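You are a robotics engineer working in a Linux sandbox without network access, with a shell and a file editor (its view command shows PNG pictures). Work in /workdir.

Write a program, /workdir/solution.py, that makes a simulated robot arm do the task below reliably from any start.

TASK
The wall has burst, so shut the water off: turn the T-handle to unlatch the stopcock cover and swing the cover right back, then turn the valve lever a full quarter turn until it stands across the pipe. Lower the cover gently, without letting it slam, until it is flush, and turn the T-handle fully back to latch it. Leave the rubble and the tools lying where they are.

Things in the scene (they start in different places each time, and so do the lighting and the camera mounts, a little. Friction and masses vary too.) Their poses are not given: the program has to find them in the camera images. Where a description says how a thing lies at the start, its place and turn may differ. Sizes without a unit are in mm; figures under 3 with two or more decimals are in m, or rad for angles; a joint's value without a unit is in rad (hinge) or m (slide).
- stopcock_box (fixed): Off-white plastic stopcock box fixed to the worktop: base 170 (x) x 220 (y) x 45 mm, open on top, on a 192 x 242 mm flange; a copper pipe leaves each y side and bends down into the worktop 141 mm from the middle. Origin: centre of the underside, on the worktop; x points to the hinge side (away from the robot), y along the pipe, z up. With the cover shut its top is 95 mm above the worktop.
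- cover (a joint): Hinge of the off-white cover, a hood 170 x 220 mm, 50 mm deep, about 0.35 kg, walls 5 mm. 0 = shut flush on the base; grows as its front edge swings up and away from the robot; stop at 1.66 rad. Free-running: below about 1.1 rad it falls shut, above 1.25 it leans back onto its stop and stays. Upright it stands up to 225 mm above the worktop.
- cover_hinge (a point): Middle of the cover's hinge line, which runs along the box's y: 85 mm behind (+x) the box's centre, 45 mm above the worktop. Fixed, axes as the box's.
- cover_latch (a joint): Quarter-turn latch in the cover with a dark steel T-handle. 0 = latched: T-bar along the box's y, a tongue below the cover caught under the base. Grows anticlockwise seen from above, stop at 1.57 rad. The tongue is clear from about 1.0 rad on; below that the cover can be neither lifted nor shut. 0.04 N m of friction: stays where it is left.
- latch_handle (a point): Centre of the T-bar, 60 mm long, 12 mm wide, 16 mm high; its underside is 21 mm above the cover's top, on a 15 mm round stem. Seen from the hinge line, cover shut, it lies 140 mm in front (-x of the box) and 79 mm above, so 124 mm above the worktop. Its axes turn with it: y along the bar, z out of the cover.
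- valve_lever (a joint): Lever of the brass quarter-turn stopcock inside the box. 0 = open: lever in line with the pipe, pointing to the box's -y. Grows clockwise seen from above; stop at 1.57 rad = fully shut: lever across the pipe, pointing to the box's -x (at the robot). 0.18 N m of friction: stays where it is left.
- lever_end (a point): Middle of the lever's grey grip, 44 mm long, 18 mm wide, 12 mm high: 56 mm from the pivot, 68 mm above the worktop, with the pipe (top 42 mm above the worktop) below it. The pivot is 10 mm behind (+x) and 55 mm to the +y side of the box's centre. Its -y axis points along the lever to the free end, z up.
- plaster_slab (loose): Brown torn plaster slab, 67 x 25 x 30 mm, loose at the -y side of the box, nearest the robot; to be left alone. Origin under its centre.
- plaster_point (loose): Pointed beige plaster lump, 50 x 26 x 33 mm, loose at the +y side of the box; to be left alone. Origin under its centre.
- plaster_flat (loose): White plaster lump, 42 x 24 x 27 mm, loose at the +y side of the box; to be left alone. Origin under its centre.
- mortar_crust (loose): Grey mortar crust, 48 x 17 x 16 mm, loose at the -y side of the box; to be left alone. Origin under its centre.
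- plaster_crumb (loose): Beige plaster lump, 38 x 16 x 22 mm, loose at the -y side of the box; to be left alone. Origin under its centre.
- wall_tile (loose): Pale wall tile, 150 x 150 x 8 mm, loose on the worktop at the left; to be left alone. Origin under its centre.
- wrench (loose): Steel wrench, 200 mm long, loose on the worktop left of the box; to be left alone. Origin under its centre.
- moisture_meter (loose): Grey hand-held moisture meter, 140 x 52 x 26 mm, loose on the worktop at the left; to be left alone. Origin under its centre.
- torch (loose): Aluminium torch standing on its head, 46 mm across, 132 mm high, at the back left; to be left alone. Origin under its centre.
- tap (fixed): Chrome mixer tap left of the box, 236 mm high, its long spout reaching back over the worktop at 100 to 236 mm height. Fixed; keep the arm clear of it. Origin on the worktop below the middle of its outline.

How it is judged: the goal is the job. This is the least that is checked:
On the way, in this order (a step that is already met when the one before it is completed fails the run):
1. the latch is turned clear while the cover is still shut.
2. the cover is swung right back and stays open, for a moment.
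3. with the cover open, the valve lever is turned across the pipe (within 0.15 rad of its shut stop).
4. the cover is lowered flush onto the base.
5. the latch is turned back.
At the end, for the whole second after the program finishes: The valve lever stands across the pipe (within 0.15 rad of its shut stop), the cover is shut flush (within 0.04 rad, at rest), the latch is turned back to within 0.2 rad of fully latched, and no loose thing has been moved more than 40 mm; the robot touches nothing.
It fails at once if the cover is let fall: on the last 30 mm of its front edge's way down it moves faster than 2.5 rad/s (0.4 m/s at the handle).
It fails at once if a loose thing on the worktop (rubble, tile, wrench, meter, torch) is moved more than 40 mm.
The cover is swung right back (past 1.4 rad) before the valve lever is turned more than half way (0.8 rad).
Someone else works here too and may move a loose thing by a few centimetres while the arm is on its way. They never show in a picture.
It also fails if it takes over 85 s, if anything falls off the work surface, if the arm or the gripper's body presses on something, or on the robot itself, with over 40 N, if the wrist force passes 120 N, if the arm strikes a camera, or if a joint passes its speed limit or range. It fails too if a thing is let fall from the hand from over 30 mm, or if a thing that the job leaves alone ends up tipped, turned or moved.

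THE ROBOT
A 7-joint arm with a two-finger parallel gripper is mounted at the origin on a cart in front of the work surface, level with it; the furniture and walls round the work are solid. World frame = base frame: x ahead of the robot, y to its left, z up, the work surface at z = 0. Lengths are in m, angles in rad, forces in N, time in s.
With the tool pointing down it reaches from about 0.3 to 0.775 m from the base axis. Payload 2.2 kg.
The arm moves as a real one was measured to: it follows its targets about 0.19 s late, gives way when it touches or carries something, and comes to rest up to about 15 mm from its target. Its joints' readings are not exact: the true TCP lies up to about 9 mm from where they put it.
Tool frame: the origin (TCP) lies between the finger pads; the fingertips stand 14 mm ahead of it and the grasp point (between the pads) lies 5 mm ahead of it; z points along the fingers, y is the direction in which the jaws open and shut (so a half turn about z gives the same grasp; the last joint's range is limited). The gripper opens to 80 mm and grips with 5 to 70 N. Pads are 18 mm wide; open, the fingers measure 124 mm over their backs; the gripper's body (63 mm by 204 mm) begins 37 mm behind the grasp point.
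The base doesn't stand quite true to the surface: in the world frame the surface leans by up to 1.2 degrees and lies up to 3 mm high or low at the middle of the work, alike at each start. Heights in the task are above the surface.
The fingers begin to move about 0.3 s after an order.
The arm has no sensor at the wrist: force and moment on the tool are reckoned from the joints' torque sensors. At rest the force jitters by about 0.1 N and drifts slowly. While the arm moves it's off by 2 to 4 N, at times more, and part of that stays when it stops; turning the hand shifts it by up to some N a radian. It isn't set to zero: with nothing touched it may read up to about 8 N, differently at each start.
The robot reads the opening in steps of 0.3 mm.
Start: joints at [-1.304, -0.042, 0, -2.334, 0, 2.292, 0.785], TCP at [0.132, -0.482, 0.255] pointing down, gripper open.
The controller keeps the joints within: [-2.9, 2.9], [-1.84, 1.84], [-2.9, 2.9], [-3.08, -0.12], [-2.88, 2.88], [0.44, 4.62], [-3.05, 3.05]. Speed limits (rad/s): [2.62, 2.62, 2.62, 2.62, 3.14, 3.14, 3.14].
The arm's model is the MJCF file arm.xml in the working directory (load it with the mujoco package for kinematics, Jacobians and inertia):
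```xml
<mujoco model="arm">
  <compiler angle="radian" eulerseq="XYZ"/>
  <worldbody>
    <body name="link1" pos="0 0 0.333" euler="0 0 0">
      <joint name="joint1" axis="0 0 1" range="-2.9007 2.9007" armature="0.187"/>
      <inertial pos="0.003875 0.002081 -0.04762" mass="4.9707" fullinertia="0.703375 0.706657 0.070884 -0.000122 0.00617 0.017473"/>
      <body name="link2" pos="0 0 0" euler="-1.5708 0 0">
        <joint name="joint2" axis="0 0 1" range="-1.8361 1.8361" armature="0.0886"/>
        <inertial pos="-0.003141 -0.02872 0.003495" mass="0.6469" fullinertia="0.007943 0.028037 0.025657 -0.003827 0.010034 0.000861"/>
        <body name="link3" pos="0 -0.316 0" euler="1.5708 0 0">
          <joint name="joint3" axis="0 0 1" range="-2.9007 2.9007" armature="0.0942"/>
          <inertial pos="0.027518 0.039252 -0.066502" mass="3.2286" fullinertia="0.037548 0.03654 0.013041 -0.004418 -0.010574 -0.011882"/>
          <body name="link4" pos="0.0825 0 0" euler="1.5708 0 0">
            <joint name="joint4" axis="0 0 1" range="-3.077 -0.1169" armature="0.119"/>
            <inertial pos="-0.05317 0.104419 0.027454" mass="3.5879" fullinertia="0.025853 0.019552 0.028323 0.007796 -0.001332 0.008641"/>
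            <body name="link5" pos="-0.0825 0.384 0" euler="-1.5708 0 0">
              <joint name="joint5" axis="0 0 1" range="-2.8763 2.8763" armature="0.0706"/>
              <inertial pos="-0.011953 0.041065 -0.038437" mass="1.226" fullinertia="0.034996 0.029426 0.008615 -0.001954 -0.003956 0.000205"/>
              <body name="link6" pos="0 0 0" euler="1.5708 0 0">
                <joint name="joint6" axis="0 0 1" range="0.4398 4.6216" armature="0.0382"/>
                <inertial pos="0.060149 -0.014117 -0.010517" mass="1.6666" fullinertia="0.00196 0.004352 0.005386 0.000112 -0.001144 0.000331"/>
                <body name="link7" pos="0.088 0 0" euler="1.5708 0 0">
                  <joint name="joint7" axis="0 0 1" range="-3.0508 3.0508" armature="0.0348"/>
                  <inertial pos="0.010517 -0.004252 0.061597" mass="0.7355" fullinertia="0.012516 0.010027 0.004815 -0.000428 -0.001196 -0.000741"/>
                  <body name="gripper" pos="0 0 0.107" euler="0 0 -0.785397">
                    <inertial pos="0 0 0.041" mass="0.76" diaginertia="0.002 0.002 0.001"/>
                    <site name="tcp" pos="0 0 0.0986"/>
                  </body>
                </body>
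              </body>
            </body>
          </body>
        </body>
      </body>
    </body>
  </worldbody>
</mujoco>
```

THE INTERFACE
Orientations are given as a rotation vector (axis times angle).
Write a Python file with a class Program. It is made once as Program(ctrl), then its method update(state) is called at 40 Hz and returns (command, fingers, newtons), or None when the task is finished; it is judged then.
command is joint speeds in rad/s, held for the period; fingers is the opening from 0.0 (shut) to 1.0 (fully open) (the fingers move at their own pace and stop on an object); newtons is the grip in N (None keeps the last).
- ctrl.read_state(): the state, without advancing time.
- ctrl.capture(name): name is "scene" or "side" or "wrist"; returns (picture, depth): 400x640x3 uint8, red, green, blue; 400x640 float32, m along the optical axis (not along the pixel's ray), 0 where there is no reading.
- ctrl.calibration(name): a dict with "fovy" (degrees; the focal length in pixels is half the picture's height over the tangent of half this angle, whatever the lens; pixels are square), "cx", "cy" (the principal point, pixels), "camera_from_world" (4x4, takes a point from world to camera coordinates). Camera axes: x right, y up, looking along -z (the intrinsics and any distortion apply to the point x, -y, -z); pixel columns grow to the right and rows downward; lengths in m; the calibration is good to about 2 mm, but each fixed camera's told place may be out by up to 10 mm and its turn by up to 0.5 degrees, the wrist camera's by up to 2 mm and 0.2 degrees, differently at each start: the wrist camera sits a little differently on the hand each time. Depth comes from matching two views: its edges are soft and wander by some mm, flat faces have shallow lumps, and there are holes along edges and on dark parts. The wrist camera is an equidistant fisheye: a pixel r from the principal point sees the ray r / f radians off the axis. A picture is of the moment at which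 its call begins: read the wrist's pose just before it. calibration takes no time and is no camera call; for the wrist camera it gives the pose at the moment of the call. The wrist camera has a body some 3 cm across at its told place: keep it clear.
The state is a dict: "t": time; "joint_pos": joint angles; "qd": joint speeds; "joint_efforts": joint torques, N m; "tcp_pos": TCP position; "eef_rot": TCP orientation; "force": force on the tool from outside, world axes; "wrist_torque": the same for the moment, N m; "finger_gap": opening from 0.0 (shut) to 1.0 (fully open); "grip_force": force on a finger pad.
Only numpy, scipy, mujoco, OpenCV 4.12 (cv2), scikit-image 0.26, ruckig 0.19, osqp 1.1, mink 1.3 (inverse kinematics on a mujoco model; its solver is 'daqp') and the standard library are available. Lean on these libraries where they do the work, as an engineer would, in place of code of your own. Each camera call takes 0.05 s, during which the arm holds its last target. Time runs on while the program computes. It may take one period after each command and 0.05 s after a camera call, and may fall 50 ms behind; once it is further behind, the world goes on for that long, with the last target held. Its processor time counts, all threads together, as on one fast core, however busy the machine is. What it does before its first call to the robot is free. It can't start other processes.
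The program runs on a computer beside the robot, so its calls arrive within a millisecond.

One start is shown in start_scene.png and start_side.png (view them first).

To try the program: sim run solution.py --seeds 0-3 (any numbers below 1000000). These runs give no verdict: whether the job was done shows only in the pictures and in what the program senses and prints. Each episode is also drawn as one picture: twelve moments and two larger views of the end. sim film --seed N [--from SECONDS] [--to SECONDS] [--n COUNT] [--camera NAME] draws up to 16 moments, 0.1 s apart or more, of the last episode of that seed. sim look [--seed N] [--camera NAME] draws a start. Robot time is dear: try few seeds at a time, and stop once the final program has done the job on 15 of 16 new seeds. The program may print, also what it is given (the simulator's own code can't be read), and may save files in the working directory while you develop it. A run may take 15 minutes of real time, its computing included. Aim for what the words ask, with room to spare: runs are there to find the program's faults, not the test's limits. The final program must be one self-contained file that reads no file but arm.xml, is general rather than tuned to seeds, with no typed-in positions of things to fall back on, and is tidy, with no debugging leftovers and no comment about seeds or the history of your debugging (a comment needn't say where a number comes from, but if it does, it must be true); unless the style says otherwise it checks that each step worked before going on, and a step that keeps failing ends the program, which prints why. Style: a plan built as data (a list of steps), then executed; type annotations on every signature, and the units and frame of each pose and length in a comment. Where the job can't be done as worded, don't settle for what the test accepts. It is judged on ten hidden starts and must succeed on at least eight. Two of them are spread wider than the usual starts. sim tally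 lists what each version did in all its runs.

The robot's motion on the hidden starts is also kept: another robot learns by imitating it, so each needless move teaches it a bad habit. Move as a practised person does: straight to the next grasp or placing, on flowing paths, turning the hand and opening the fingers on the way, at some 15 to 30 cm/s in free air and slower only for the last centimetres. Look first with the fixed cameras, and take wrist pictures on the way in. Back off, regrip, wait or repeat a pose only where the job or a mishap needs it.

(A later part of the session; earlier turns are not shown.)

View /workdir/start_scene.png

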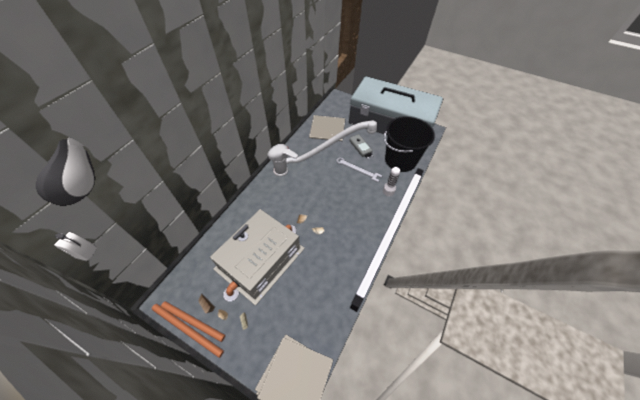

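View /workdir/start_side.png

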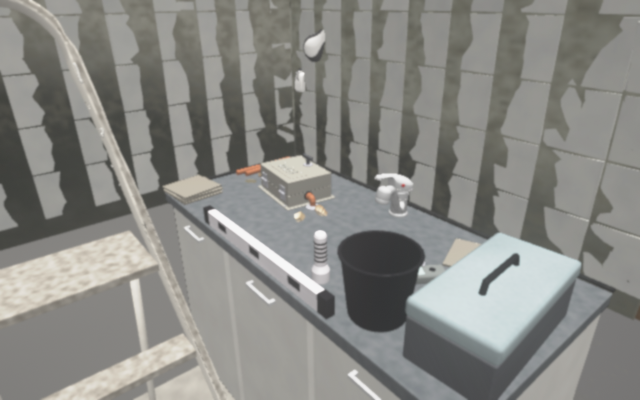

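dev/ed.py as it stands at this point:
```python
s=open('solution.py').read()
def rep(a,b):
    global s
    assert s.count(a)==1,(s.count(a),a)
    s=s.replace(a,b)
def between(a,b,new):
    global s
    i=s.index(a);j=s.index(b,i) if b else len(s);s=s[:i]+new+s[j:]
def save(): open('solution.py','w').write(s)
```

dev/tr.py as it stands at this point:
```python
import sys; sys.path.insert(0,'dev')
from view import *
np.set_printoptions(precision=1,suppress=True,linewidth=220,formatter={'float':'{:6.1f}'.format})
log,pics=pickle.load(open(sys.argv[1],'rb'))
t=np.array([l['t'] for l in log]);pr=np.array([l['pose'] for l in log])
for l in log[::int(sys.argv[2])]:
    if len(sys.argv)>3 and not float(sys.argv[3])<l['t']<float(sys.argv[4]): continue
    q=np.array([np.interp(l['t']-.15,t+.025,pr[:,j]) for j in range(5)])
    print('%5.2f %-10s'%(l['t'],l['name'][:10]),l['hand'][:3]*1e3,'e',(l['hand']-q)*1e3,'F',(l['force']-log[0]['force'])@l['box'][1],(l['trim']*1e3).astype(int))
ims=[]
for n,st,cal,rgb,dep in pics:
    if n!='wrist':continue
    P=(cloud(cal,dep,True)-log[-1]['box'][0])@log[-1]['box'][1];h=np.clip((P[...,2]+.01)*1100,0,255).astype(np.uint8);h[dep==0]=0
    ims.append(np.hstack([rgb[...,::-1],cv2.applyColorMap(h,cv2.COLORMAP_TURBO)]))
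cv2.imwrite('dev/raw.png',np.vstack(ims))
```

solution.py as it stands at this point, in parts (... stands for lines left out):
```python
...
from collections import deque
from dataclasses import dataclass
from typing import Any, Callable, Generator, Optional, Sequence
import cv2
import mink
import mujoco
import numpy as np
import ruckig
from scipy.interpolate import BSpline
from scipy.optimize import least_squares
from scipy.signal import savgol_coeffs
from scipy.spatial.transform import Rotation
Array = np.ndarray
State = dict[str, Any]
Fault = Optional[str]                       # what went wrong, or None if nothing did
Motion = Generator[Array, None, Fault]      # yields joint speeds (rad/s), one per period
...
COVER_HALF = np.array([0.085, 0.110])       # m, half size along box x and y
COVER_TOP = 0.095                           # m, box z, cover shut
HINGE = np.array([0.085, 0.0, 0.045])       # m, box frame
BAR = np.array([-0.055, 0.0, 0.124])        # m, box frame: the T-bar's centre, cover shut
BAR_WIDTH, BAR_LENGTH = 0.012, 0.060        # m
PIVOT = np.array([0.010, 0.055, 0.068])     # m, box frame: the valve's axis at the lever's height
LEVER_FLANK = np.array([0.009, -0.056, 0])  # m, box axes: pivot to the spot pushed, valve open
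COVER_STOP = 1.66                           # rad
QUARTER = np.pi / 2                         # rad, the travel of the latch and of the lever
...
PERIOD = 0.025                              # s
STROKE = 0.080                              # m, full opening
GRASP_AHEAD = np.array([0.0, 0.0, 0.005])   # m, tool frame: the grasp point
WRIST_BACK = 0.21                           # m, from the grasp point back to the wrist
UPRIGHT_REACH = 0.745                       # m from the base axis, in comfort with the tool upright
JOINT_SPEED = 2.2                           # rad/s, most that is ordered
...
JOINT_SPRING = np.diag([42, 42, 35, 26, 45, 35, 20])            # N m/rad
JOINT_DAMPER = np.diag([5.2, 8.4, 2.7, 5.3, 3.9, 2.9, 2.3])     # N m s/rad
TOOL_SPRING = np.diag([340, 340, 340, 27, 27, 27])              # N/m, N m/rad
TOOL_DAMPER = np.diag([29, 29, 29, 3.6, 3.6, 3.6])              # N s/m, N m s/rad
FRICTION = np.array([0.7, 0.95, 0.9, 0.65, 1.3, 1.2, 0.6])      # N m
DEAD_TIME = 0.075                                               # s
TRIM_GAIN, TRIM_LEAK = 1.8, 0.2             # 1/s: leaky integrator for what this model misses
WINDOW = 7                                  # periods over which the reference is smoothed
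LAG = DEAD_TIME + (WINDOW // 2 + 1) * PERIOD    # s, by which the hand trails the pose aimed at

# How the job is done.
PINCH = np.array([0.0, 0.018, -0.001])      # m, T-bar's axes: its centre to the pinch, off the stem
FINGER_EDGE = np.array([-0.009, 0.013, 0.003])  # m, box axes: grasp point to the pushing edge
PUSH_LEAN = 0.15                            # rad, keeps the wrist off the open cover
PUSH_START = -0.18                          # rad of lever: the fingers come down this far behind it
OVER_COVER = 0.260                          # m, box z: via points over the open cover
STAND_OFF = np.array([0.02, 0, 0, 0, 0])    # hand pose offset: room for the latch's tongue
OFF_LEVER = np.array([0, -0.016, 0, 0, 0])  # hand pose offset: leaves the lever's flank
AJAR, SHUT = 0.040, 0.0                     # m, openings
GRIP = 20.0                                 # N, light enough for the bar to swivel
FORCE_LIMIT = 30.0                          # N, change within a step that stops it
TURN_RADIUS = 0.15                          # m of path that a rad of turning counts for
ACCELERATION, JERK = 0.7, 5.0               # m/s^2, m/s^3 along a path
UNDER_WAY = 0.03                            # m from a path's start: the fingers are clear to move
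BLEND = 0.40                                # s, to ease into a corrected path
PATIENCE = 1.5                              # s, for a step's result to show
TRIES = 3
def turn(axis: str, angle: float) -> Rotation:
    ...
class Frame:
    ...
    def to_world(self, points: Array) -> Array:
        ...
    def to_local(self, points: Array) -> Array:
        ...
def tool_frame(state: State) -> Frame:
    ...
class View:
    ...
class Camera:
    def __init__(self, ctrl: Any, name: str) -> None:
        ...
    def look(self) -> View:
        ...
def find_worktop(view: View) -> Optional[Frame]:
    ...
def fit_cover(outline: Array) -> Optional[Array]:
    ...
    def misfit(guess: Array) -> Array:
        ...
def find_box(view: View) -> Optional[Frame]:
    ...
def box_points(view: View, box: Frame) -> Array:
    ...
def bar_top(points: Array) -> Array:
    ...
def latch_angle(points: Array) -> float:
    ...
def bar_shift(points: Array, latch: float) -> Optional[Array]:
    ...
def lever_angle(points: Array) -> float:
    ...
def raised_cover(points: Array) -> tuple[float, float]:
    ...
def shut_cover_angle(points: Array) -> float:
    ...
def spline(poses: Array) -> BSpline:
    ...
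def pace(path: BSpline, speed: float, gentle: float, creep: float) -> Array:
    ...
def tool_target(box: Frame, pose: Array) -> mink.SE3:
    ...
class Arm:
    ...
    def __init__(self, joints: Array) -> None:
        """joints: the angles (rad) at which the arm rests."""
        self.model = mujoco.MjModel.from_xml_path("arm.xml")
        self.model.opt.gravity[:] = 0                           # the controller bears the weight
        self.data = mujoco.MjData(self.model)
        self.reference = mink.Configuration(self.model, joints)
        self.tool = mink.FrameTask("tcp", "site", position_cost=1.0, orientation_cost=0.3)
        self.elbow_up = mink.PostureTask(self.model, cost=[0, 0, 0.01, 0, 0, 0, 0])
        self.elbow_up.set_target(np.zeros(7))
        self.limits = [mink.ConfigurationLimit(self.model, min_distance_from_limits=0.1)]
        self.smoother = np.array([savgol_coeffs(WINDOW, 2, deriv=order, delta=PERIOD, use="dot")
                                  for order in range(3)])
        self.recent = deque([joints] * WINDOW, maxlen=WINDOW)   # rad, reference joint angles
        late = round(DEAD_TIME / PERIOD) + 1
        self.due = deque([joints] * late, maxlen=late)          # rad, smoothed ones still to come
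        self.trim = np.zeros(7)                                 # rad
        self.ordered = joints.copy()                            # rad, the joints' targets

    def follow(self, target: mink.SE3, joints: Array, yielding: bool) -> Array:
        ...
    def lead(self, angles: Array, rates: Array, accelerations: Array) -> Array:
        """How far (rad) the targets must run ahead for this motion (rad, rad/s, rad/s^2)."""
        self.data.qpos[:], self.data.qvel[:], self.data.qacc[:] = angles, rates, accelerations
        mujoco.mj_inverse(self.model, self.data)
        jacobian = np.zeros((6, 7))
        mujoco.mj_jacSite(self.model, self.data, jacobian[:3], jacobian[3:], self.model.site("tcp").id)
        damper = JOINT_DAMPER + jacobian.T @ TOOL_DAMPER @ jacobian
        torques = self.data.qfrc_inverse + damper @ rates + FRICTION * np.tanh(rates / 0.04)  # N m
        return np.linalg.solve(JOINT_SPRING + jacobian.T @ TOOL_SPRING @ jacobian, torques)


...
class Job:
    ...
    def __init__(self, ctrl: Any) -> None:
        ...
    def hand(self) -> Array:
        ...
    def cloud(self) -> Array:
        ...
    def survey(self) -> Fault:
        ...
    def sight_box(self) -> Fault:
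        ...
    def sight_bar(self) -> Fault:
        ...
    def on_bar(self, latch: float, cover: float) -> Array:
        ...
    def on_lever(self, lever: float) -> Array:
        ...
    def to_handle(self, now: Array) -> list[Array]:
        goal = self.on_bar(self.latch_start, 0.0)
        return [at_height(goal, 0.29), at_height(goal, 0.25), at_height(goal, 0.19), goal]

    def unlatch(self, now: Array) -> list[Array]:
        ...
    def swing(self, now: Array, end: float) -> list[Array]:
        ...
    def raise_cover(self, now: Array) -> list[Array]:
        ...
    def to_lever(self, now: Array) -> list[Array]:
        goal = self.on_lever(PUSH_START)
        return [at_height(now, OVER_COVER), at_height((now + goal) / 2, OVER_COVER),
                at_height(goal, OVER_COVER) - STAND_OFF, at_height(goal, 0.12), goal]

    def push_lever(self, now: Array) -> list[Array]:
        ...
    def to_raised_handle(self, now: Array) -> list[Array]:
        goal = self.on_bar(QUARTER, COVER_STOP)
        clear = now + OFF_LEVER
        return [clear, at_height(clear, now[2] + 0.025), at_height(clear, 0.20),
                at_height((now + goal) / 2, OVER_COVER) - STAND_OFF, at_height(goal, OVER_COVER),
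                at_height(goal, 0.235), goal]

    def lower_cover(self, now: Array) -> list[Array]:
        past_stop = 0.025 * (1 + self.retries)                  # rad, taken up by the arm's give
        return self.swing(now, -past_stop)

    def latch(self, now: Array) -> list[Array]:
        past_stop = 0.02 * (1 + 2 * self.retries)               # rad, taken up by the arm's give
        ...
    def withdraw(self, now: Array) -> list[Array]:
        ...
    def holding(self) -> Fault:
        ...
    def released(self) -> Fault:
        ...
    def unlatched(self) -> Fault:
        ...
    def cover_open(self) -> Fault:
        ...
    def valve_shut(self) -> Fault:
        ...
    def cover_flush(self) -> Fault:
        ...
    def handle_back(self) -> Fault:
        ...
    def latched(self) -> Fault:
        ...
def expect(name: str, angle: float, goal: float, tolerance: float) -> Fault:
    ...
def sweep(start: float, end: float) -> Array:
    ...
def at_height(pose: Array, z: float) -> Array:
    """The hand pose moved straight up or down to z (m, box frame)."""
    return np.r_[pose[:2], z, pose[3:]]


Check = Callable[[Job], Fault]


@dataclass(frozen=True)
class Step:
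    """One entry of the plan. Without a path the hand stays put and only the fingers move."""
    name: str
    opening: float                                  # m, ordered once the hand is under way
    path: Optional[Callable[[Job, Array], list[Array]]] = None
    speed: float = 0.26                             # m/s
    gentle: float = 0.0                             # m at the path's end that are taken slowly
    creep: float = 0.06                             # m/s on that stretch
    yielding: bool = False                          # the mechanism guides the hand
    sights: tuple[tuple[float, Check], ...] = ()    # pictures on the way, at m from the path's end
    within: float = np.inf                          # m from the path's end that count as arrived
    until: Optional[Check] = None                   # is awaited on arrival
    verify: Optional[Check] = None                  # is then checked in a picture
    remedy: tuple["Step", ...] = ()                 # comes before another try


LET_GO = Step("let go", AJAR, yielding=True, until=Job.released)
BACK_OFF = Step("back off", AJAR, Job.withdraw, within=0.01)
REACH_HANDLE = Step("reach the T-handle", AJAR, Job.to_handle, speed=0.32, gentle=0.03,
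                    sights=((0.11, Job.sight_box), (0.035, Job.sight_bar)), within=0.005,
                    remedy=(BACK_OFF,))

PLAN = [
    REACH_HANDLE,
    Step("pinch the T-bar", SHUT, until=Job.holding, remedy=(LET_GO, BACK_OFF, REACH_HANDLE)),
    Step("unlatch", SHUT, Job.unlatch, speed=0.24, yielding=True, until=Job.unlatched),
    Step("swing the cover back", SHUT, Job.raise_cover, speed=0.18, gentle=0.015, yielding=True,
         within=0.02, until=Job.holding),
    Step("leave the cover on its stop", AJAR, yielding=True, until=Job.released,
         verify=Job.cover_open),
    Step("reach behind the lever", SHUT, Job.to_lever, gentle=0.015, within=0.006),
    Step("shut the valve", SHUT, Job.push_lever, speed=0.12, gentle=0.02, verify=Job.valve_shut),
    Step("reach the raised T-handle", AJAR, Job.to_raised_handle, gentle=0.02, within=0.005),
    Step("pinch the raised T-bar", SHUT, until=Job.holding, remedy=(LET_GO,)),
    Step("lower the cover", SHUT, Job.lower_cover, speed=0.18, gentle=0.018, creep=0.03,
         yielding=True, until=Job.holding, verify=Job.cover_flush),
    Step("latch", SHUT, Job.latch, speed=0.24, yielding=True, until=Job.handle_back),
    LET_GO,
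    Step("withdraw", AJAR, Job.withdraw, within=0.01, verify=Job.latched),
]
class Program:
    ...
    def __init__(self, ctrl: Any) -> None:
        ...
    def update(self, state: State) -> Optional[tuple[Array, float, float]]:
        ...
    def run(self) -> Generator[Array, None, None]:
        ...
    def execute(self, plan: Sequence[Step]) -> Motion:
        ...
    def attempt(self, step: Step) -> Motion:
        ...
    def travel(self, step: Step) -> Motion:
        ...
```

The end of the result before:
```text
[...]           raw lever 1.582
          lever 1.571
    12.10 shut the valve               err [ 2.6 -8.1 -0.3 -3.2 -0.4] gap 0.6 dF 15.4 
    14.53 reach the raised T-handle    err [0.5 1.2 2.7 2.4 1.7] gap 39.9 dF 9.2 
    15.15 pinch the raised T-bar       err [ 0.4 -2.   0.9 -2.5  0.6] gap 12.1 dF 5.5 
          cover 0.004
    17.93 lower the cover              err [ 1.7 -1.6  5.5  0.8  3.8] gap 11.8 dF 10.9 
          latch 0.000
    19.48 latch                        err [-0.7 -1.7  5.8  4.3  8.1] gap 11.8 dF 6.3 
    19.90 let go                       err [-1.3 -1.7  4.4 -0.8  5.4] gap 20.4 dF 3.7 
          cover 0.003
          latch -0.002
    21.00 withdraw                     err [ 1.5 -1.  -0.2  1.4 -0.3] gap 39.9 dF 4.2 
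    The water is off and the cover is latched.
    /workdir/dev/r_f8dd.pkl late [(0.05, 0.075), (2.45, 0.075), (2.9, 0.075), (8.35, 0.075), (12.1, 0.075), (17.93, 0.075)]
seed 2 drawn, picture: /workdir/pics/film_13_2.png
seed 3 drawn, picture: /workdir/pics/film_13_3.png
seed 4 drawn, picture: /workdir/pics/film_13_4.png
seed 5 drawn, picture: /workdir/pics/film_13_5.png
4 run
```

```bash
cd /workdir; sim film --seed 2 --from 5 --to 21 --n 16 --camera wrist; cat > dev/sweep.py <<'E'
import sys; sys.path.insert(0,'dev');sys.path.insert(0,'.')
from solution import *
import solution as S, itertools
from multiprocessing import Pool
np.set_printoptions(precision=2,suppress=True,linewidth=200)
m=mujoco.MjModel.from_xml_path('arm.xml');d=mujoco.MjData(m)
CAM=np.array([[0,.9409,.3387,.0734],[1,0,0,.0122],[0,.3387,-.9409,-.0786],[0,0,0,1]])
def one(a):
    x,y,psi=a;box=Frame(np.array([x,y,0.]),turn('z',psi))
    class C:
        q=np.array([-1.304,-0.042,0,-2.334,0,2.292,0.785]);t=0
        def read_state(s):
            d.qpos[:]=s.q;mujoco.mj_kinematics(m,d)
            return dict(t=s.t,joint_pos=s.q.copy(),tcp_pos=d.site_xpos[0].copy(),eef_rot=Rotation.from_matrix(d.site_xmat[0].reshape(3,3)).as_rotvec(),force=np.zeros(3))
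        def calibration(s,n): return dict(fovy=63,cx=320,cy=200)
    c=C();p=Program(c);j=p.job;j.box=box;p.pose=j.hand();info=[]
    def sb(j):
        T=tool_frame(j.state);P=T.to_local(box.to_world(np.array([[a*.085,b*.11,.095] for a in(-1,1) for b in(-1,1)])));P=(P-CAM[:3,3])@CAM[:3,:3]
        r=np.hypot(P[:,0],P[:,1]);v=196-P[:,1]/r*np.arctan2(r,-P[:,2])*325.8;info.extend([v.min(),v.max()])
    import dataclasses
    plan=[dataclasses.replace(s,until=None,verify=None,sights=((s.sights[0][0],sb),) if s.sights else ()) for s in PLAN]
    Q=[];E=[];V=[]
    for v in p.execute(plan):
        c.q=p.arm.due[0].copy();c.t+=.025;j.state=c.read_state();Q.append(c.q);V.append(v);E.append(abs(p.arm.tool.compute_error(p.arm.reference)))
    Q=np.array(Q);E=np.array(E)
    return a,np.minimum(Q-m.jnt_range[:,0],m.jnt_range[:,1]-Q).min(0)[[3,5,6]],'v %.2f err %.1f %.1f T %.1f'%(abs(np.array(V)).max(),E[:,:3].max()*1e3,E[:,3:].max()*1e3,c.t),np.array(info).round()
if __name__=='__main__':
    for r in Pool(4).map(one,list(itertools.product((.40,.62,.67),(-.28,.08),(-.95,-.3,.4)))): print(*r)
E
OMP_NUM_THREADS=1 python dev/sweep.py; ls -t pics | head -1
```

```text
picture: /workdir/pics/part_1_2.png
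Trying 'reach behind the lever' again: the hand is 50 mm off.
Trying 'reach behind the lever' again: the hand is 50 mm off.
Trying 'swing the cover back' again: the hand is 33 mm off.
Trying 'swing the cover back' again: the hand is 46 mm off.
(0.4, -0.28, -0.95) [0.41 1.62 0.94] v 2.20 err 0.0 0.0 T 17.5 [ 35. 289.]
(0.4, -0.28, -0.3) [0.4  1.57 0.11] v 2.20 err 0.0 0.0 T 17.6 [ 45. 295.]
(0.4, -0.28, 0.4) [0.48 1.68 0.09] v 2.20 err 1.4 5.2 T 17.8 [ 48. 300.]
(0.4, 0.08, -0.95) [0.19 1.69 1.52] v 1.78 err 0.0 0.0 T 18.3 [ 37. 289.]
(0.4, 0.08, -0.3) [0.16 1.56 1.04] v 2.20 err 0.0 0.1 T 18.4 [ 31. 286.]
(0.4, 0.08, 0.4) [0.15 1.45 0.1 ] v 2.20 err 0.1 0.8 T 18.5 [ 42. 294.]
(0.62, -0.28, -0.95) [0.71 1.69 1.23] v 2.19 err 0.0 0.0 T 18.0 [ 42. 290.]
(0.62, -0.28, -0.3) [0.71 1.71 0.51] v 2.20 err 0.0 0.0 T 18.1 [ 48. 296.]
(0.62, -0.28, 0.4) [0.73 1.7  0.1 ] v 2.20 err 0.3 1.8 T 18.2 [ 54. 302.]
(0.62, 0.08, -0.95) [0.44 1.57 1.56] v 2.20 err 0.0 0.0 T 18.6 [ 39. 288.]
(0.62, 0.08, -0.3) [0.43 1.74 1.09] v 2.18 err 0.0 0.0 T 18.7 [ 40. 290.]
(0.62, 0.08, 0.4) [0.44 1.78 0.31] v 1.85 err 0.0 0.0 T 18.7 [ 49. 297.]
(0.67, -0.28, -0.95) [0.08 1.05 1.2 ] v 2.20 err 46.5 109.9 T 18.4 [ 43. 291.]
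(0.67, -0.28, -0.3) [0.31 1.61 0.59] v 2.20 err 87.3 29.6 T 11.8 [ 44. 294.]
(0.67, -0.28, 0.4) [0.48 1.54 0.1 ] v 2.20 err 1.8 5.1 T 18.3 [ 55. 303.]
(0.67, 0.08, -0.95) [0.48 1.58 1.64] v 2.20 err 0.0 0.0 T 18.7 [ 42. 290.]
(0.67, 0.08, -0.3) [0.47 1.71 1.13] v 2.20 err 0.0 0.0 T 18.8 [ 35. 287.]
(0.67, 0.08, 0.4) [0.49 1.73 0.31] v 2.02 err 0.0 0.0 T 18.8 [ 48. 297.]
part_1_2.png
```

View /workdir/pics/part_1_2.png

```bash
cd /workdir; cat > dev/pl.py <<'E'
import sys,pickle,numpy as np,cv2
log,_=pickle.load(open(sys.argv[1],'rb'));log=log[:-1]
t=np.array([l['t'] for l in log]);im=np.full((1280,1700,3),255,np.uint8)
def ln(y,r,c,k=38): cv2.polylines(im,[np.c_[t*80,80+160*r-y*k].astype(np.int32)],False,c)
for j in range(7):
    ln(0*t,j,(200,200,200));ln(np.array([l['cmd'][j] for l in log]),j,(0,0,255));ln(np.array([l['qd'][j] for l in log]),j,(0,0,0))
p=np.array([l['tcp_pos'] for l in log]);ln(np.linalg.norm(np.gradient(p,t,axis=0),axis=1)-.18,7,(255,0,0),400)
cv2.imwrite('dev/pl.png',im)
E
python dev/pl.py dev/r_3e6b.pkl
```

View /workdir/dev/pl.png

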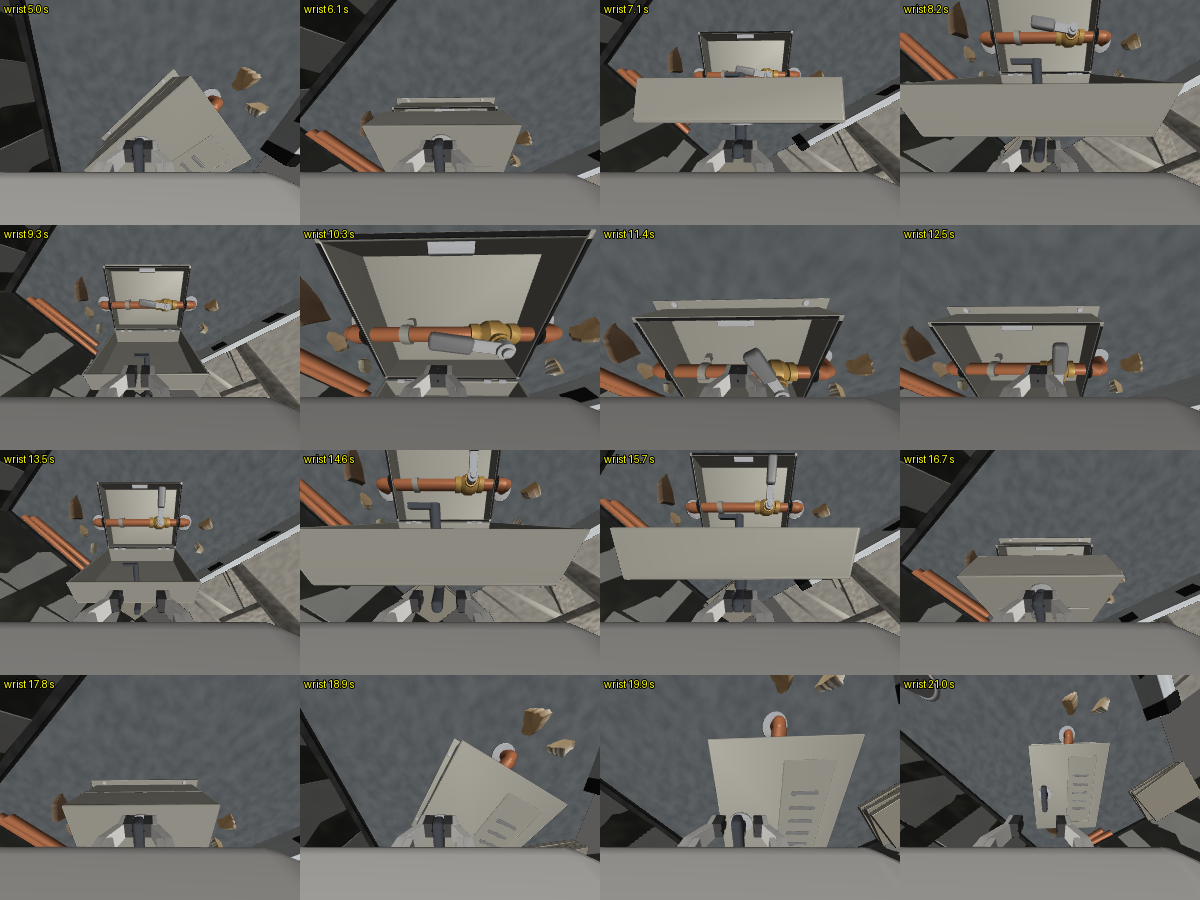

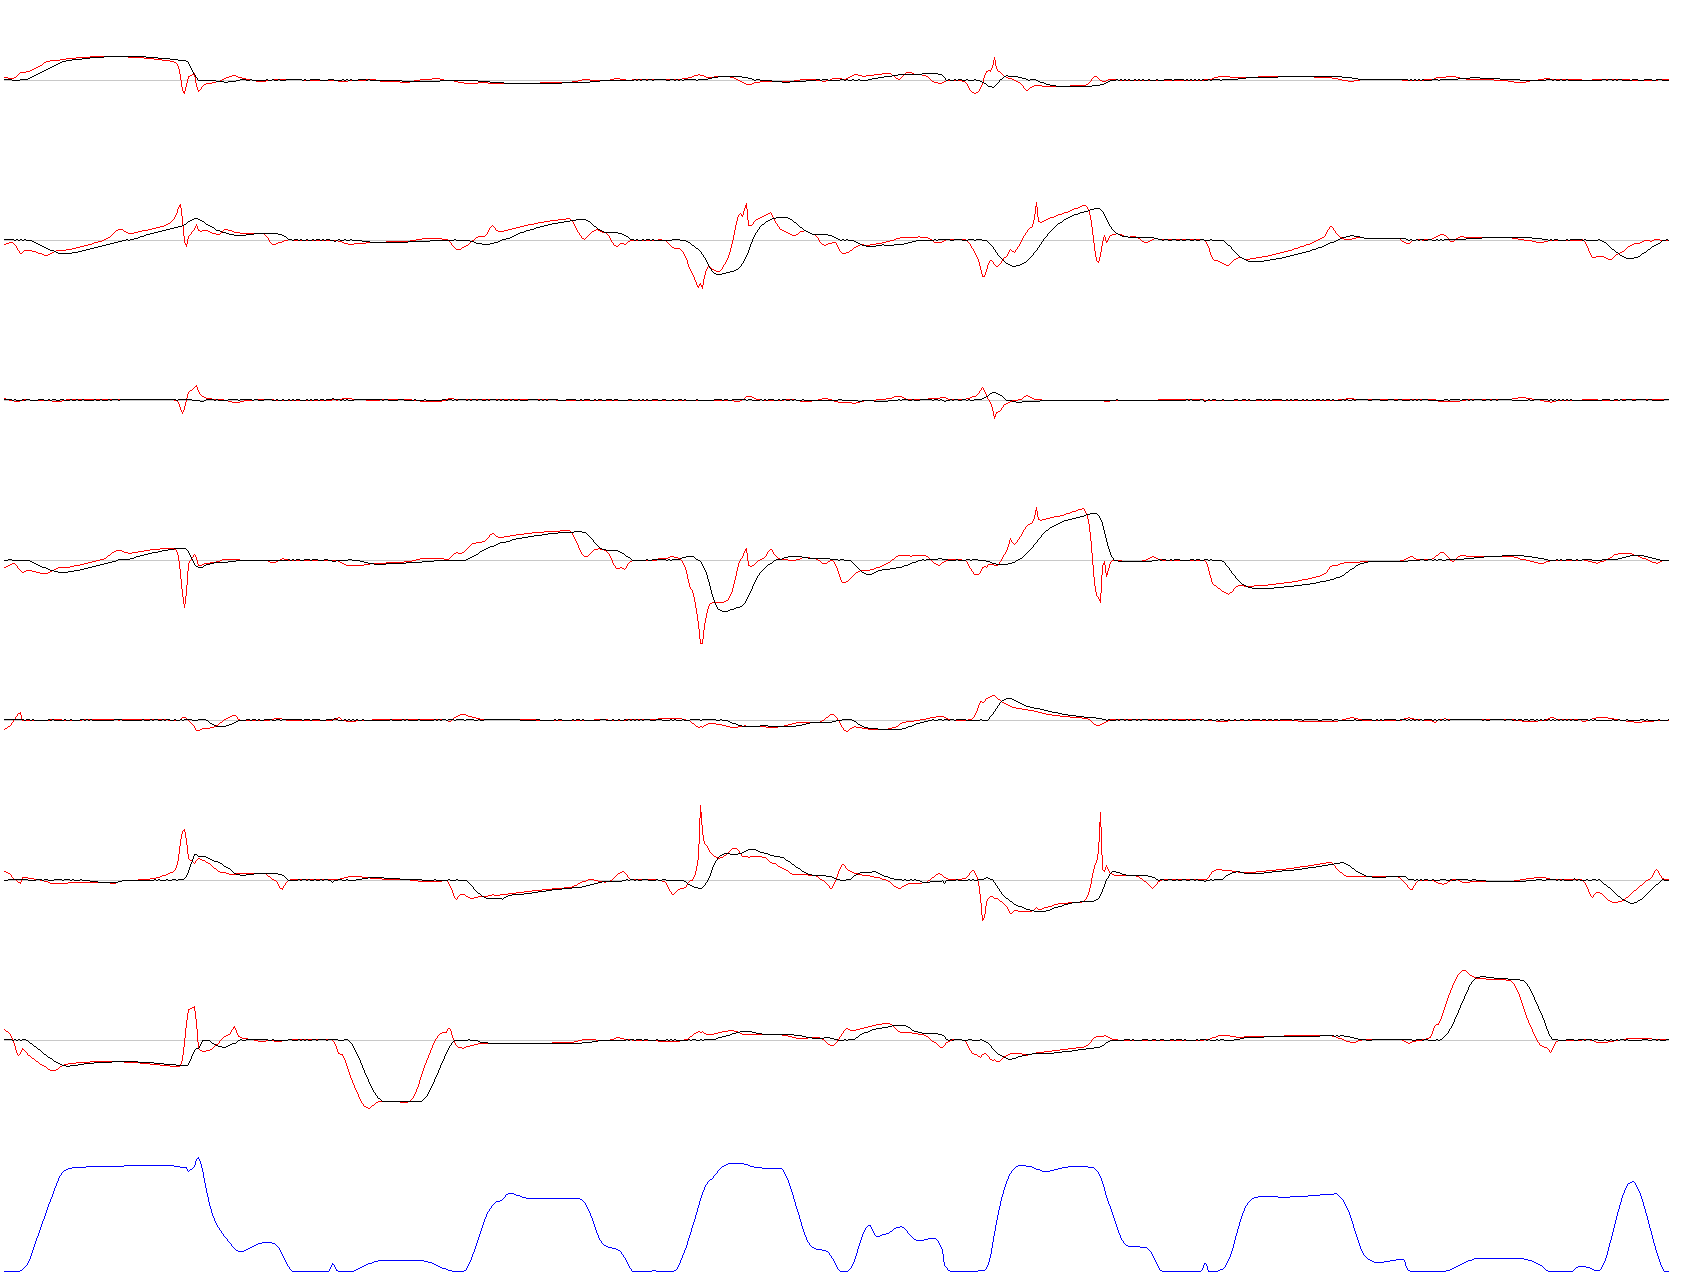

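```bash
cd /workdir; cat > dev/e3.py <<'E'
from ed import *
rep('''        return [at_height(goal, 0.29), at_height(goal, 0.25), at_height(goal, 0.19), goal]''',
'''        bend = goal + (now - goal) * BEND / max(np.linalg.norm((now - goal)[:2]), 2 * BEND)
        return [at_height(bend, OVER_COVER), at_height(goal, OVER_COVER), at_height(goal, 0.18), goal]''')
rep('''        return [at_height(now, OVER_COVER), at_height((now + goal) / 2, OVER_COVER),
                at_height(goal, OVER_COVER) - STAND_OFF, at_height(goal, 0.12), goal]''',
'''        return [at_height(now, BESIDE_COVER), at_height((now + goal) / 2, OVER_COVER),
                at_height(goal, BESIDE_COVER) - STAND_OFF, at_height(goal, 0.12), goal]''')
between("        return [clear,","    def lower_cover",'''        return [at_height(clear, now[2] + 0.005), at_height(clear, now[2] + 0.05),
                at_height(clear, 0.19), at_height((now + goal) / 2, OVER_COVER),
                at_height(goal, OVER_COVER), goal]

''')
between("OVER_COVER =","STAND_OFF =",'''BESIDE_COVER, OVER_COVER = 0.25, 0.28       # m, box z: via points of the arch over the open cover
BEND = 0.12                                 # m before the T-handle where the way in curves down
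''')
rep("(0.11, Job.sight_box)","(0.10, Job.sight_box)")
rep('''        torques = self.data.qfrc_inverse + damper @ rates + FRICTION * np.tanh(rates / 0.04)  # N m
''','''        self.friction += 0.35 * (FRICTION * np.tanh(rates / 0.04) - self.friction)
        torques = self.data.qfrc_inverse + damper @ rates + self.friction       # N m
''')
rep("        self.trim = np.zeros(7) ","        self.friction = np.zeros(7)                             # N m, smoothed over reversals\n        self.trim = np.zeros(7) ")
save()
E
python dev/e3.py; sed -i 's/(.40,.62,.67),(-.28,.08),(-.95,-.3,.4)/(.42,.52,.63),(-.25,.06),(-.9,.2)/' dev/sweep.py; OMP_NUM_THREADS=1 python dev/sweep.py; cat solution.py dev/tail.py > dev/dbg.py; sim run dev/dbg.py --seeds 6-7 | tee dev/out.txt;  f=$(grep -o '/workdir/dev/r_.....pkl' dev/out.txt | tail -1); python dev/pl.py $f; python dev/tr.py $f 5 8.3 15 | cut -c1-110
```

View /workdir/dev/pl.png

```text
(0.42, -0.25, -0.9) [0.41 1.62 0.96] v 1.83 err 0.0 0.0 T 17.5 [  5. 286.]
(0.42, -0.25, 0.2) [0.42 1.61 0.09] v 2.20 err 2.5 7.4 T 17.7 [  8. 298.]
(0.42, 0.06, -0.9) [0.23 1.69 1.45] v 1.78 err 0.0 0.0 T 18.2 [ 19. 288.]
(0.42, 0.06, 0.2) [0.19 1.46 0.48] v 1.86 err 0.0 0.3 T 18.3 [ 14. 290.]
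(0.52, -0.25, -0.9) [0.63 1.55 1.04] v 2.00 err 0.0 0.0 T 17.7 [ 10. 285.]
(0.52, -0.25, 0.2) [0.66 1.59 0.1 ] v 2.20 err 0.7 2.9 T 17.9 [ 16. 298.]
(0.52, 0.06, -0.9) [0.35 1.73 1.47] v 1.78 err 0.0 0.0 T 18.4 [ 15. 284.]
(0.52, 0.06, 0.2) [0.34 1.61 0.52] v 1.84 err 0.0 0.0 T 18.5 [ 13. 287.]
(0.63, -0.25, -0.9) [0.69 1.72 1.23] v 1.79 err 0.0 0.0 T 18.0 [ 14. 285.]
(0.63, -0.25, 0.2) [0.71 1.74 0.1 ] v 2.20 err 0.1 0.7 T 18.2 [ 22. 298.]
(0.63, 0.06, -0.9) [0.46 1.52 1.49] v 1.79 err 0.0 0.0 T 18.6 [ 11. 279.]
(0.63, 0.06, 0.2) [0.46 1.78 0.53] v 1.84 err 0.0 0.0 T 18.6 [ 23. 292.]
seed 6: ran (22.38 s, 0.06 s of it while the program computed)
  peaks (forces smoothed over 0.04 s; joint_speed as a share of its limit): {'wrist_N': 10.84, 'joint_speed': 0.54}
  printed:
       shift [0.7 4.1 0. ] at [ -51.7   16.4  172.9 1579.    -6.2]
    3.61 reach the T-handle           err [ 0.6 -0.6  3.4 -4.5  0.6] gap 39.9 dF 8.6 
       box [ 501.2 -137.     6.7] [-77.8  -9.1 -29.6] scene [ 2.9  5.3 -0.8] latch 0.016
    4.26 pinch the T-bar              err [ 0.1 -0.2  0.2 -3.8 -1.4] gap 11.8 dF 6.5 
          latch 1.555
    5.73 unlatch                      err [ -0.1   0.2   0.1 -15.8  -3.7] gap 11.8 dF 13.1 
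    7.96 swing the cover back         err [-4.6 -2.4  2.5  6.2 -6.6] gap 11.8 dF 7.6 
          raised by -1.3
          cover 1.669
    8.38 leave the cover on its stop  err [-2.8 -1.8  1.5  7.  -5.7] gap 20.4 dF 1.0 
    10.56 reach behind the lever       err [ 0.1  1.1  2.6 -2.9 -0.5] gap 0.6 dF 5.1 
          raw lever 1.612
          lever 1.571
    12.11 shut the valve               err [-0.7 -5.7 -0.5 -3.7 -5.2] gap 0.6 dF 15.7 
    14.56 reach the raised T-handle    err [1.  0.2 2.4 1.6 2.9] gap 39.9 dF 7.8 
    15.18 pinch the raised T-bar       err [ 0.7 -1.5  0.5  2.8  1.6] gap 12.4 dF 4.7 
          cover -0.002
    17.93 lower the cover              err [ -0.2   0.2   2.5 -14.4   2.4] gap 11.8 dF 16.7 
          latch 0.000
    19.48 latch                        err [-0.6  2.   2.8  8.   8.3] gap 11.8 dF 8.2 
    19.91 let go                       err [-0.8  1.9  2.4  2.5  7.5] gap 20.4 dF 4.1 
          cover 0.002
          latch 0.005
    21.03 withdraw                     err [ 0.1 -3.8  0.9 -8.5 -2.3] gap 39.9 dF 3.5 
    The water is off and the cover is latched.
    /workdir/dev/r_3693.pkl late [(0.06, 0.075), (2.46, 0.075), (2.91, 0.075), (8.38, 0.075), (12.11, 0.075), (17.93, 0.075)]
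seed 7: ran (22.57 s, 0.05 s of it while the program computed)
  peaks (forces smoothed over 0.04 s; joint_speed as a share of its limit): {'wrist_N': 9.53, 'joint_speed': 0.55}
  printed:
       shift [1.3 3.1 0. ] at [ -55.6   18.4  170.9 1594.2   -3. ]
    3.77 reach the T-handle           err [ 0.2 -1.1  3.4 -6.   0.5] gap 39.9 dF 6.2 
       box [ 583.9 -101.4    6.7] [188.2 -13.6 -30.9] scene [-5.4  7.9 -4. ] latch 0.061
    4.40 pinch the T-bar              err [ 0.5  0.1  0.4 -3.7  0.1] gap 12.1 dF 9.4 
          latch 1.557
    5.85 unlatch                      err [  1.1   0.4   0.4 -13.3   0.4] gap 11.8 dF 14.9 
    8.07 swing the cover back         err [-4.3 -1.5  3.8  5.7 -7.9] gap 11.8 dF 9.7 
          raised by -1.0
          cover 1.674
    8.50 leave the cover on its stop  err [-2.5 -1.3  2.7  6.2 -6.5] gap 20.4 dF 2.4 
    10.68 reach behind the lever       err [-0.1  1.   2.5 -1.6 -1.6] gap 0.6 dF 5.9 
          raw lever 1.591
          lever 1.571
    12.25 shut the valve               err [ 0.8 -5.7  0.3 -4.3  3.3] gap 0.6 dF 14.7 
    14.70 reach the raised T-handle    err [1.1 0.4 2.1 0.4 4.1] gap 39.9 dF 9.7 
    15.32 pinch the raised T-bar       err [ 0.9 -0.6  0.4  3.2  2.3] gap 12.1 dF 5.8 
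          cover -0.005
    18.07 lower the cover              err [ 0.8  0.4  1.8 -9.4  0.5] gap 11.8 dF 13.7 
          latch 0.000
    19.62 latch                        err [ 1.   2.8  2.2 13.8  7.5] gap 11.8 dF 8.1 
    20.05 let go                       err [0.9 2.7 2.1 7.3 7.2] gap 20.4 dF 2.2 
          cover 0.001
          latch -0.002
    21.18 withdraw                     err [-0.4 -3.1  0.4 -2.9 -5.3] gap 39.9 dF 3.5 
    The water is off and the cover is latched.
    /workdir/dev/r_f5e0.pkl late [(0.0, 0.075), (2.65, 0.075), (3.1, 0.075), (8.5, 0.075), (12.25, 0.075), (18.07, 0.075)]
seed 6 drawn, picture: /workdir/pics/film_15_6.png
seed 7 drawn, picture: /workdir/pics/film_15_7.png
2 run
 8.40 leave the  [ 174.2   -1.5  198.2] e [  -2.5   -1.5    2.7    6.0   -6.5] F [  -3.2   -3.2   -0.7] [  0 -
 8.57 reach behi [ 174.3   -1.2  198.2] e [  -2.5   -1.2    2.8    6.3   -6.5] F [  -3.0   -3.9   -0.2] [ 0 -9
 8.70 reach behi [ 174.3   -1.2  198.2] e [  -2.4   -1.2    2.7    6.3   -6.5] F [  -3.1   -3.7   -0.2] [ 0 -7
 8.82 reach behi [ 174.9   -1.0  199.1] e [  -1.9   -1.0    2.0    5.0   -4.3] F [  -2.6   -2.5   -2.5] [ 0 -5
 8.95 reach behi [ 176.0   -1.1  207.7] e [  -0.2   -1.0    0.3    2.6    1.1] F [  -1.0   -2.2   -1.9] [ 0 -4
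 9.07 reach behi [ 173.2   -0.4  228.2] e [   1.7    0.0    0.3   -1.5    4.4] F [   0.8   -1.0   -1.6] [ 0 -3
 9.20 reach behi [ 157.3   -0.4  252.5] e [   3.5    1.4    0.2   -4.1    3.8] F [   0.4   -2.0    0.5] [ 0 -5
 9.32 reach behi [ 130.2   -3.6  267.3] e [   5.5    0.5    2.0   -4.7    9.8] F [   0.9   -2.6    0.1] [ 0 -7
 9.45 reach behi [  96.2   -7.0  268.8] e [   3.6   -0.5    1.3   -5.2    7.1] F [  -1.4   -2.3    3.2] [ 0 -8
 9.57 reach behi [  62.8   -9.0  256.1] e [   0.7   -0.3   -1.9   -4.9    0.6] F [  -1.6   -1.7    1.7] [  1 -
 9.70 reach behi [  40.0   -9.4  229.8] e [  -1.6    0.8   -3.7   -3.3   -5.2] F [  -2.0   -3.3    1.7] [  2 -
 9.82 reach behi [  30.8   -8.9  198.7] e [  -3.6    2.0   -3.3   -1.8   -7.4] F [  -2.2   -3.0    1.3] [  2 -
 9.95 reach behi [  30.1   -8.6  167.3] e [  -3.4    2.6   -2.2   -0.9   -6.6] F [  -1.5   -2.1    2.2] [ 2 -9
10.07 reach behi [  31.6   -8.8  135.3] e [  -3.2    2.6   -1.8   -0.9   -5.1] F [  -2.9   -2.3    0.9] [ 2 -8
10.20 reach behi [  33.7   -9.3  107.4] e [  -2.7    2.2   -1.1   -0.9   -4.0] F [  -1.9   -2.9   -1.2] [ 1 -7
10.32 reach behi [  36.0  -10.0   89.5] e [  -1.3    1.5   -0.5   -1.0   -2.3] F [  -1.8   -3.8    0.6] [ 1 -6
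10.45 reach behi [  37.3  -10.4   79.9] e [  -0.3    1.1   -0.6   -1.3   -1.5] F [  -1.5   -0.3    1.2] [ 1 -6
10.57 reach behi [  37.7  -10.4   72.6] e [  -0.1    1.0   -0.4   -1.6   -1.7] F [  -1.9   -2.2    0.9] [ 1 -5
10.70 shut the v [  37.8  -10.4   66.6] e [  -0.1    1.0    0.2   -1.5   -1.6] F [  -1.2   -3.1    1.0] [  1  
10.82 shut the v [  37.6  -10.3   65.3] e [  -0.3    1.1    0.3   -1.5   -2.2] F [  -1.9   -2.7    1.7] [  1  
10.95 shut the v [  37.0  -11.1   65.2] e [   0.7    0.9    0.2   -0.6   -2.3] F [  -0.4   -1.5    1.3] [  1  
11.07 shut the v [  29.3  -14.2   64.3] e [   2.6   -0.1   -0.7    0.5    2.5] F [   0.4   -2.3    0.4] [  1  
11.20 shut the v [  15.9  -15.3   63.9] e [   3.9   -1.1   -1.1    0.1    8.9] F [   3.4   -2.4   -0.9] [  1  
11.32 shut the v [   4.0  -12.6   64.1] e [   6.6   -2.2   -0.9   -0.3   15.6] F [   3.9   -6.0   -1.2] [  0  
11.45 shut the v [  -8.6   -6.9   64.4] e [   6.9   -4.0   -0.6    0.8   15.3] F [   4.0   -4.7   -1.4] [  0 -
11.57 shut the v [ -20.3    2.7   64.5] e [   5.7   -4.8   -0.5    3.0   12.2] F [   2.0   -7.2   -1.2] [  1 -
11.70 shut the v [ -27.9   12.5   64.7] e [   3.9   -4.4   -0.3   -0.5    8.7] F [   2.1   -6.0   -0.5] [  2 -
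11.82 shut the v [ -32.3   21.2   64.8] e [   2.4   -2.7   -0.2   -2.9    6.1] F [   1.5   -5.9   -1.6] [  3 -
11.95 shut the v [ -35.1   29.3   65.0] e [   1.5   -1.8    0.0   -2.7    3.9] F [   1.2   -7.1   -1.0] [  4 -
12.07 shut the v [ -36.5   32.8   65.3] e [   1.0   -4.7    0.3   -3.6    3.8] F [   0.1   -6.5    1.1] [  5 -
12.20 shut the v [ -36.8   33.0   65.3] e [   0.8   -5.7    0.3   -4.3    3.3] F [   2.5   -8.3   -0.8] [  7 -
12.38 reach the  [ -36.8   33.0   65.3] e [   0.8   -5.7    0.3   -4.3    3.3] F [   2.7   -8.2   -0.6] [  8 -
12.50 reach the  [ -36.8   33.0   65.3] e [   0.8   -5.6    0.3   -4.2    3.3] F [   2.6   -8.2   -0.6] [  9 -
12.62 reach the  [ -37.6   32.4   66.1] e [  -0.0   -2.2   -0.7   -4.1   -0.9] F [   0.5   -1.7   -0.6] [ 10 -
12.75 reach the  [ -38.5   31.0   76.5] e [  -0.9    4.9   -1.9    1.2  -10.1] F [  -0.7   -2.1   -1.9] [  8 -
12.88 reach the  [ -38.2   30.7  101.8] e [  -0.5    7.9   -1.7    5.7   -9.9] F [  -0.6   -1.5   -1.3] [  5 -
13.00 reach the  [ -38.6   30.6  134.3] e [  -1.3    7.9   -1.2    8.6   -9.8] F [  -1.3   -2.6   -1.6] [  2 -
13.12 reach the  [ -35.1   29.1  166.7] e [  -3.2    6.7   -0.7    7.1  -10.2] F [  -2.5   -2.0   -0.2] [  0 -
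13.25 reach the  [ -22.1   25.2  195.9] e [  -4.9    3.2   -0.4    3.9  -10.2] F [  -3.1   -2.1   -0.6] [ -2 -
13.38 reach the  [  -1.3   22.0  221.0] e [  -5.5    0.8    0.4    1.0   -8.8] F [  -3.1   -2.3    0.2] [ -3 -
13.50 reach the  [  25.1   19.8  241.5] e [  -4.5    0.1    0.7   -0.3   -6.8] F [  -3.5   -3.0    0.8] [-3 -8
13.62 reach the  [  54.9   17.7  256.4] e [  -2.8    0.4   -0.2   -0.7   -5.4] F [  -3.2   -1.8    1.0] [-3 -6
13.75 reach the  [  86.5   14.8  266.2] e [  -1.4    0.9   -1.7   -0.7   -4.6] F [  -2.9   -2.1    1.0] [-4 -6
13.88 reach the  [ 118.9   10.5  269.4] e [  -0.7    1.2   -3.1   -0.5   -4.4] F [  -2.5   -2.2    0.9] [-4 -6
14.00 reach the  [ 148.9    5.6  260.8] e [  -1.2    1.1   -3.5   -0.4   -3.2] F [  -1.4   -2.2    1.8] [-5 -6
14.12 reach the  [ 167.7    1.7  241.9] e [  -0.5    0.2   -0.6   -0.1    1.0] F [  -1.4   -3.0   -0.1] [-5 -6
14.25 reach the  [ 173.6    0.6  226.0] e [  -0.4    0.1    1.4    0.0    0.4] F [  -2.0   -2.8    1.3] [-5 -5
14.38 reach the  [ 175.6    0.3  216.4] e [   0.1    0.1    1.2    0.2    3.3] F [  -2.2   -3.2   -0.3] [-5 -5
14.50 reach the  [ 176.7    0.3  208.3] e [   0.4    0.2    0.6    0.2    4.0] F [  -2.4   -2.7    1.4] [-5 -4
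14.62 reach the  [ 177.6    0.3  200.4] e [   0.9    0.3    0.2    0.4    4.0] F [  -2.2   -2.3   -0.3] [ -5  
14.75 pinch the  [ 178.0    0.4  195.2] e [   1.2    0.4    0.3    0.4    3.9] F [  -1.4   -2.7   -0.2] [ -5  
14.88 pinch the  [ 177.9    0.4  194.8] e [   1.1    0.4    0.3    0.5    3.3] F [  -1.6   -3.8    0.7] [ -5
```

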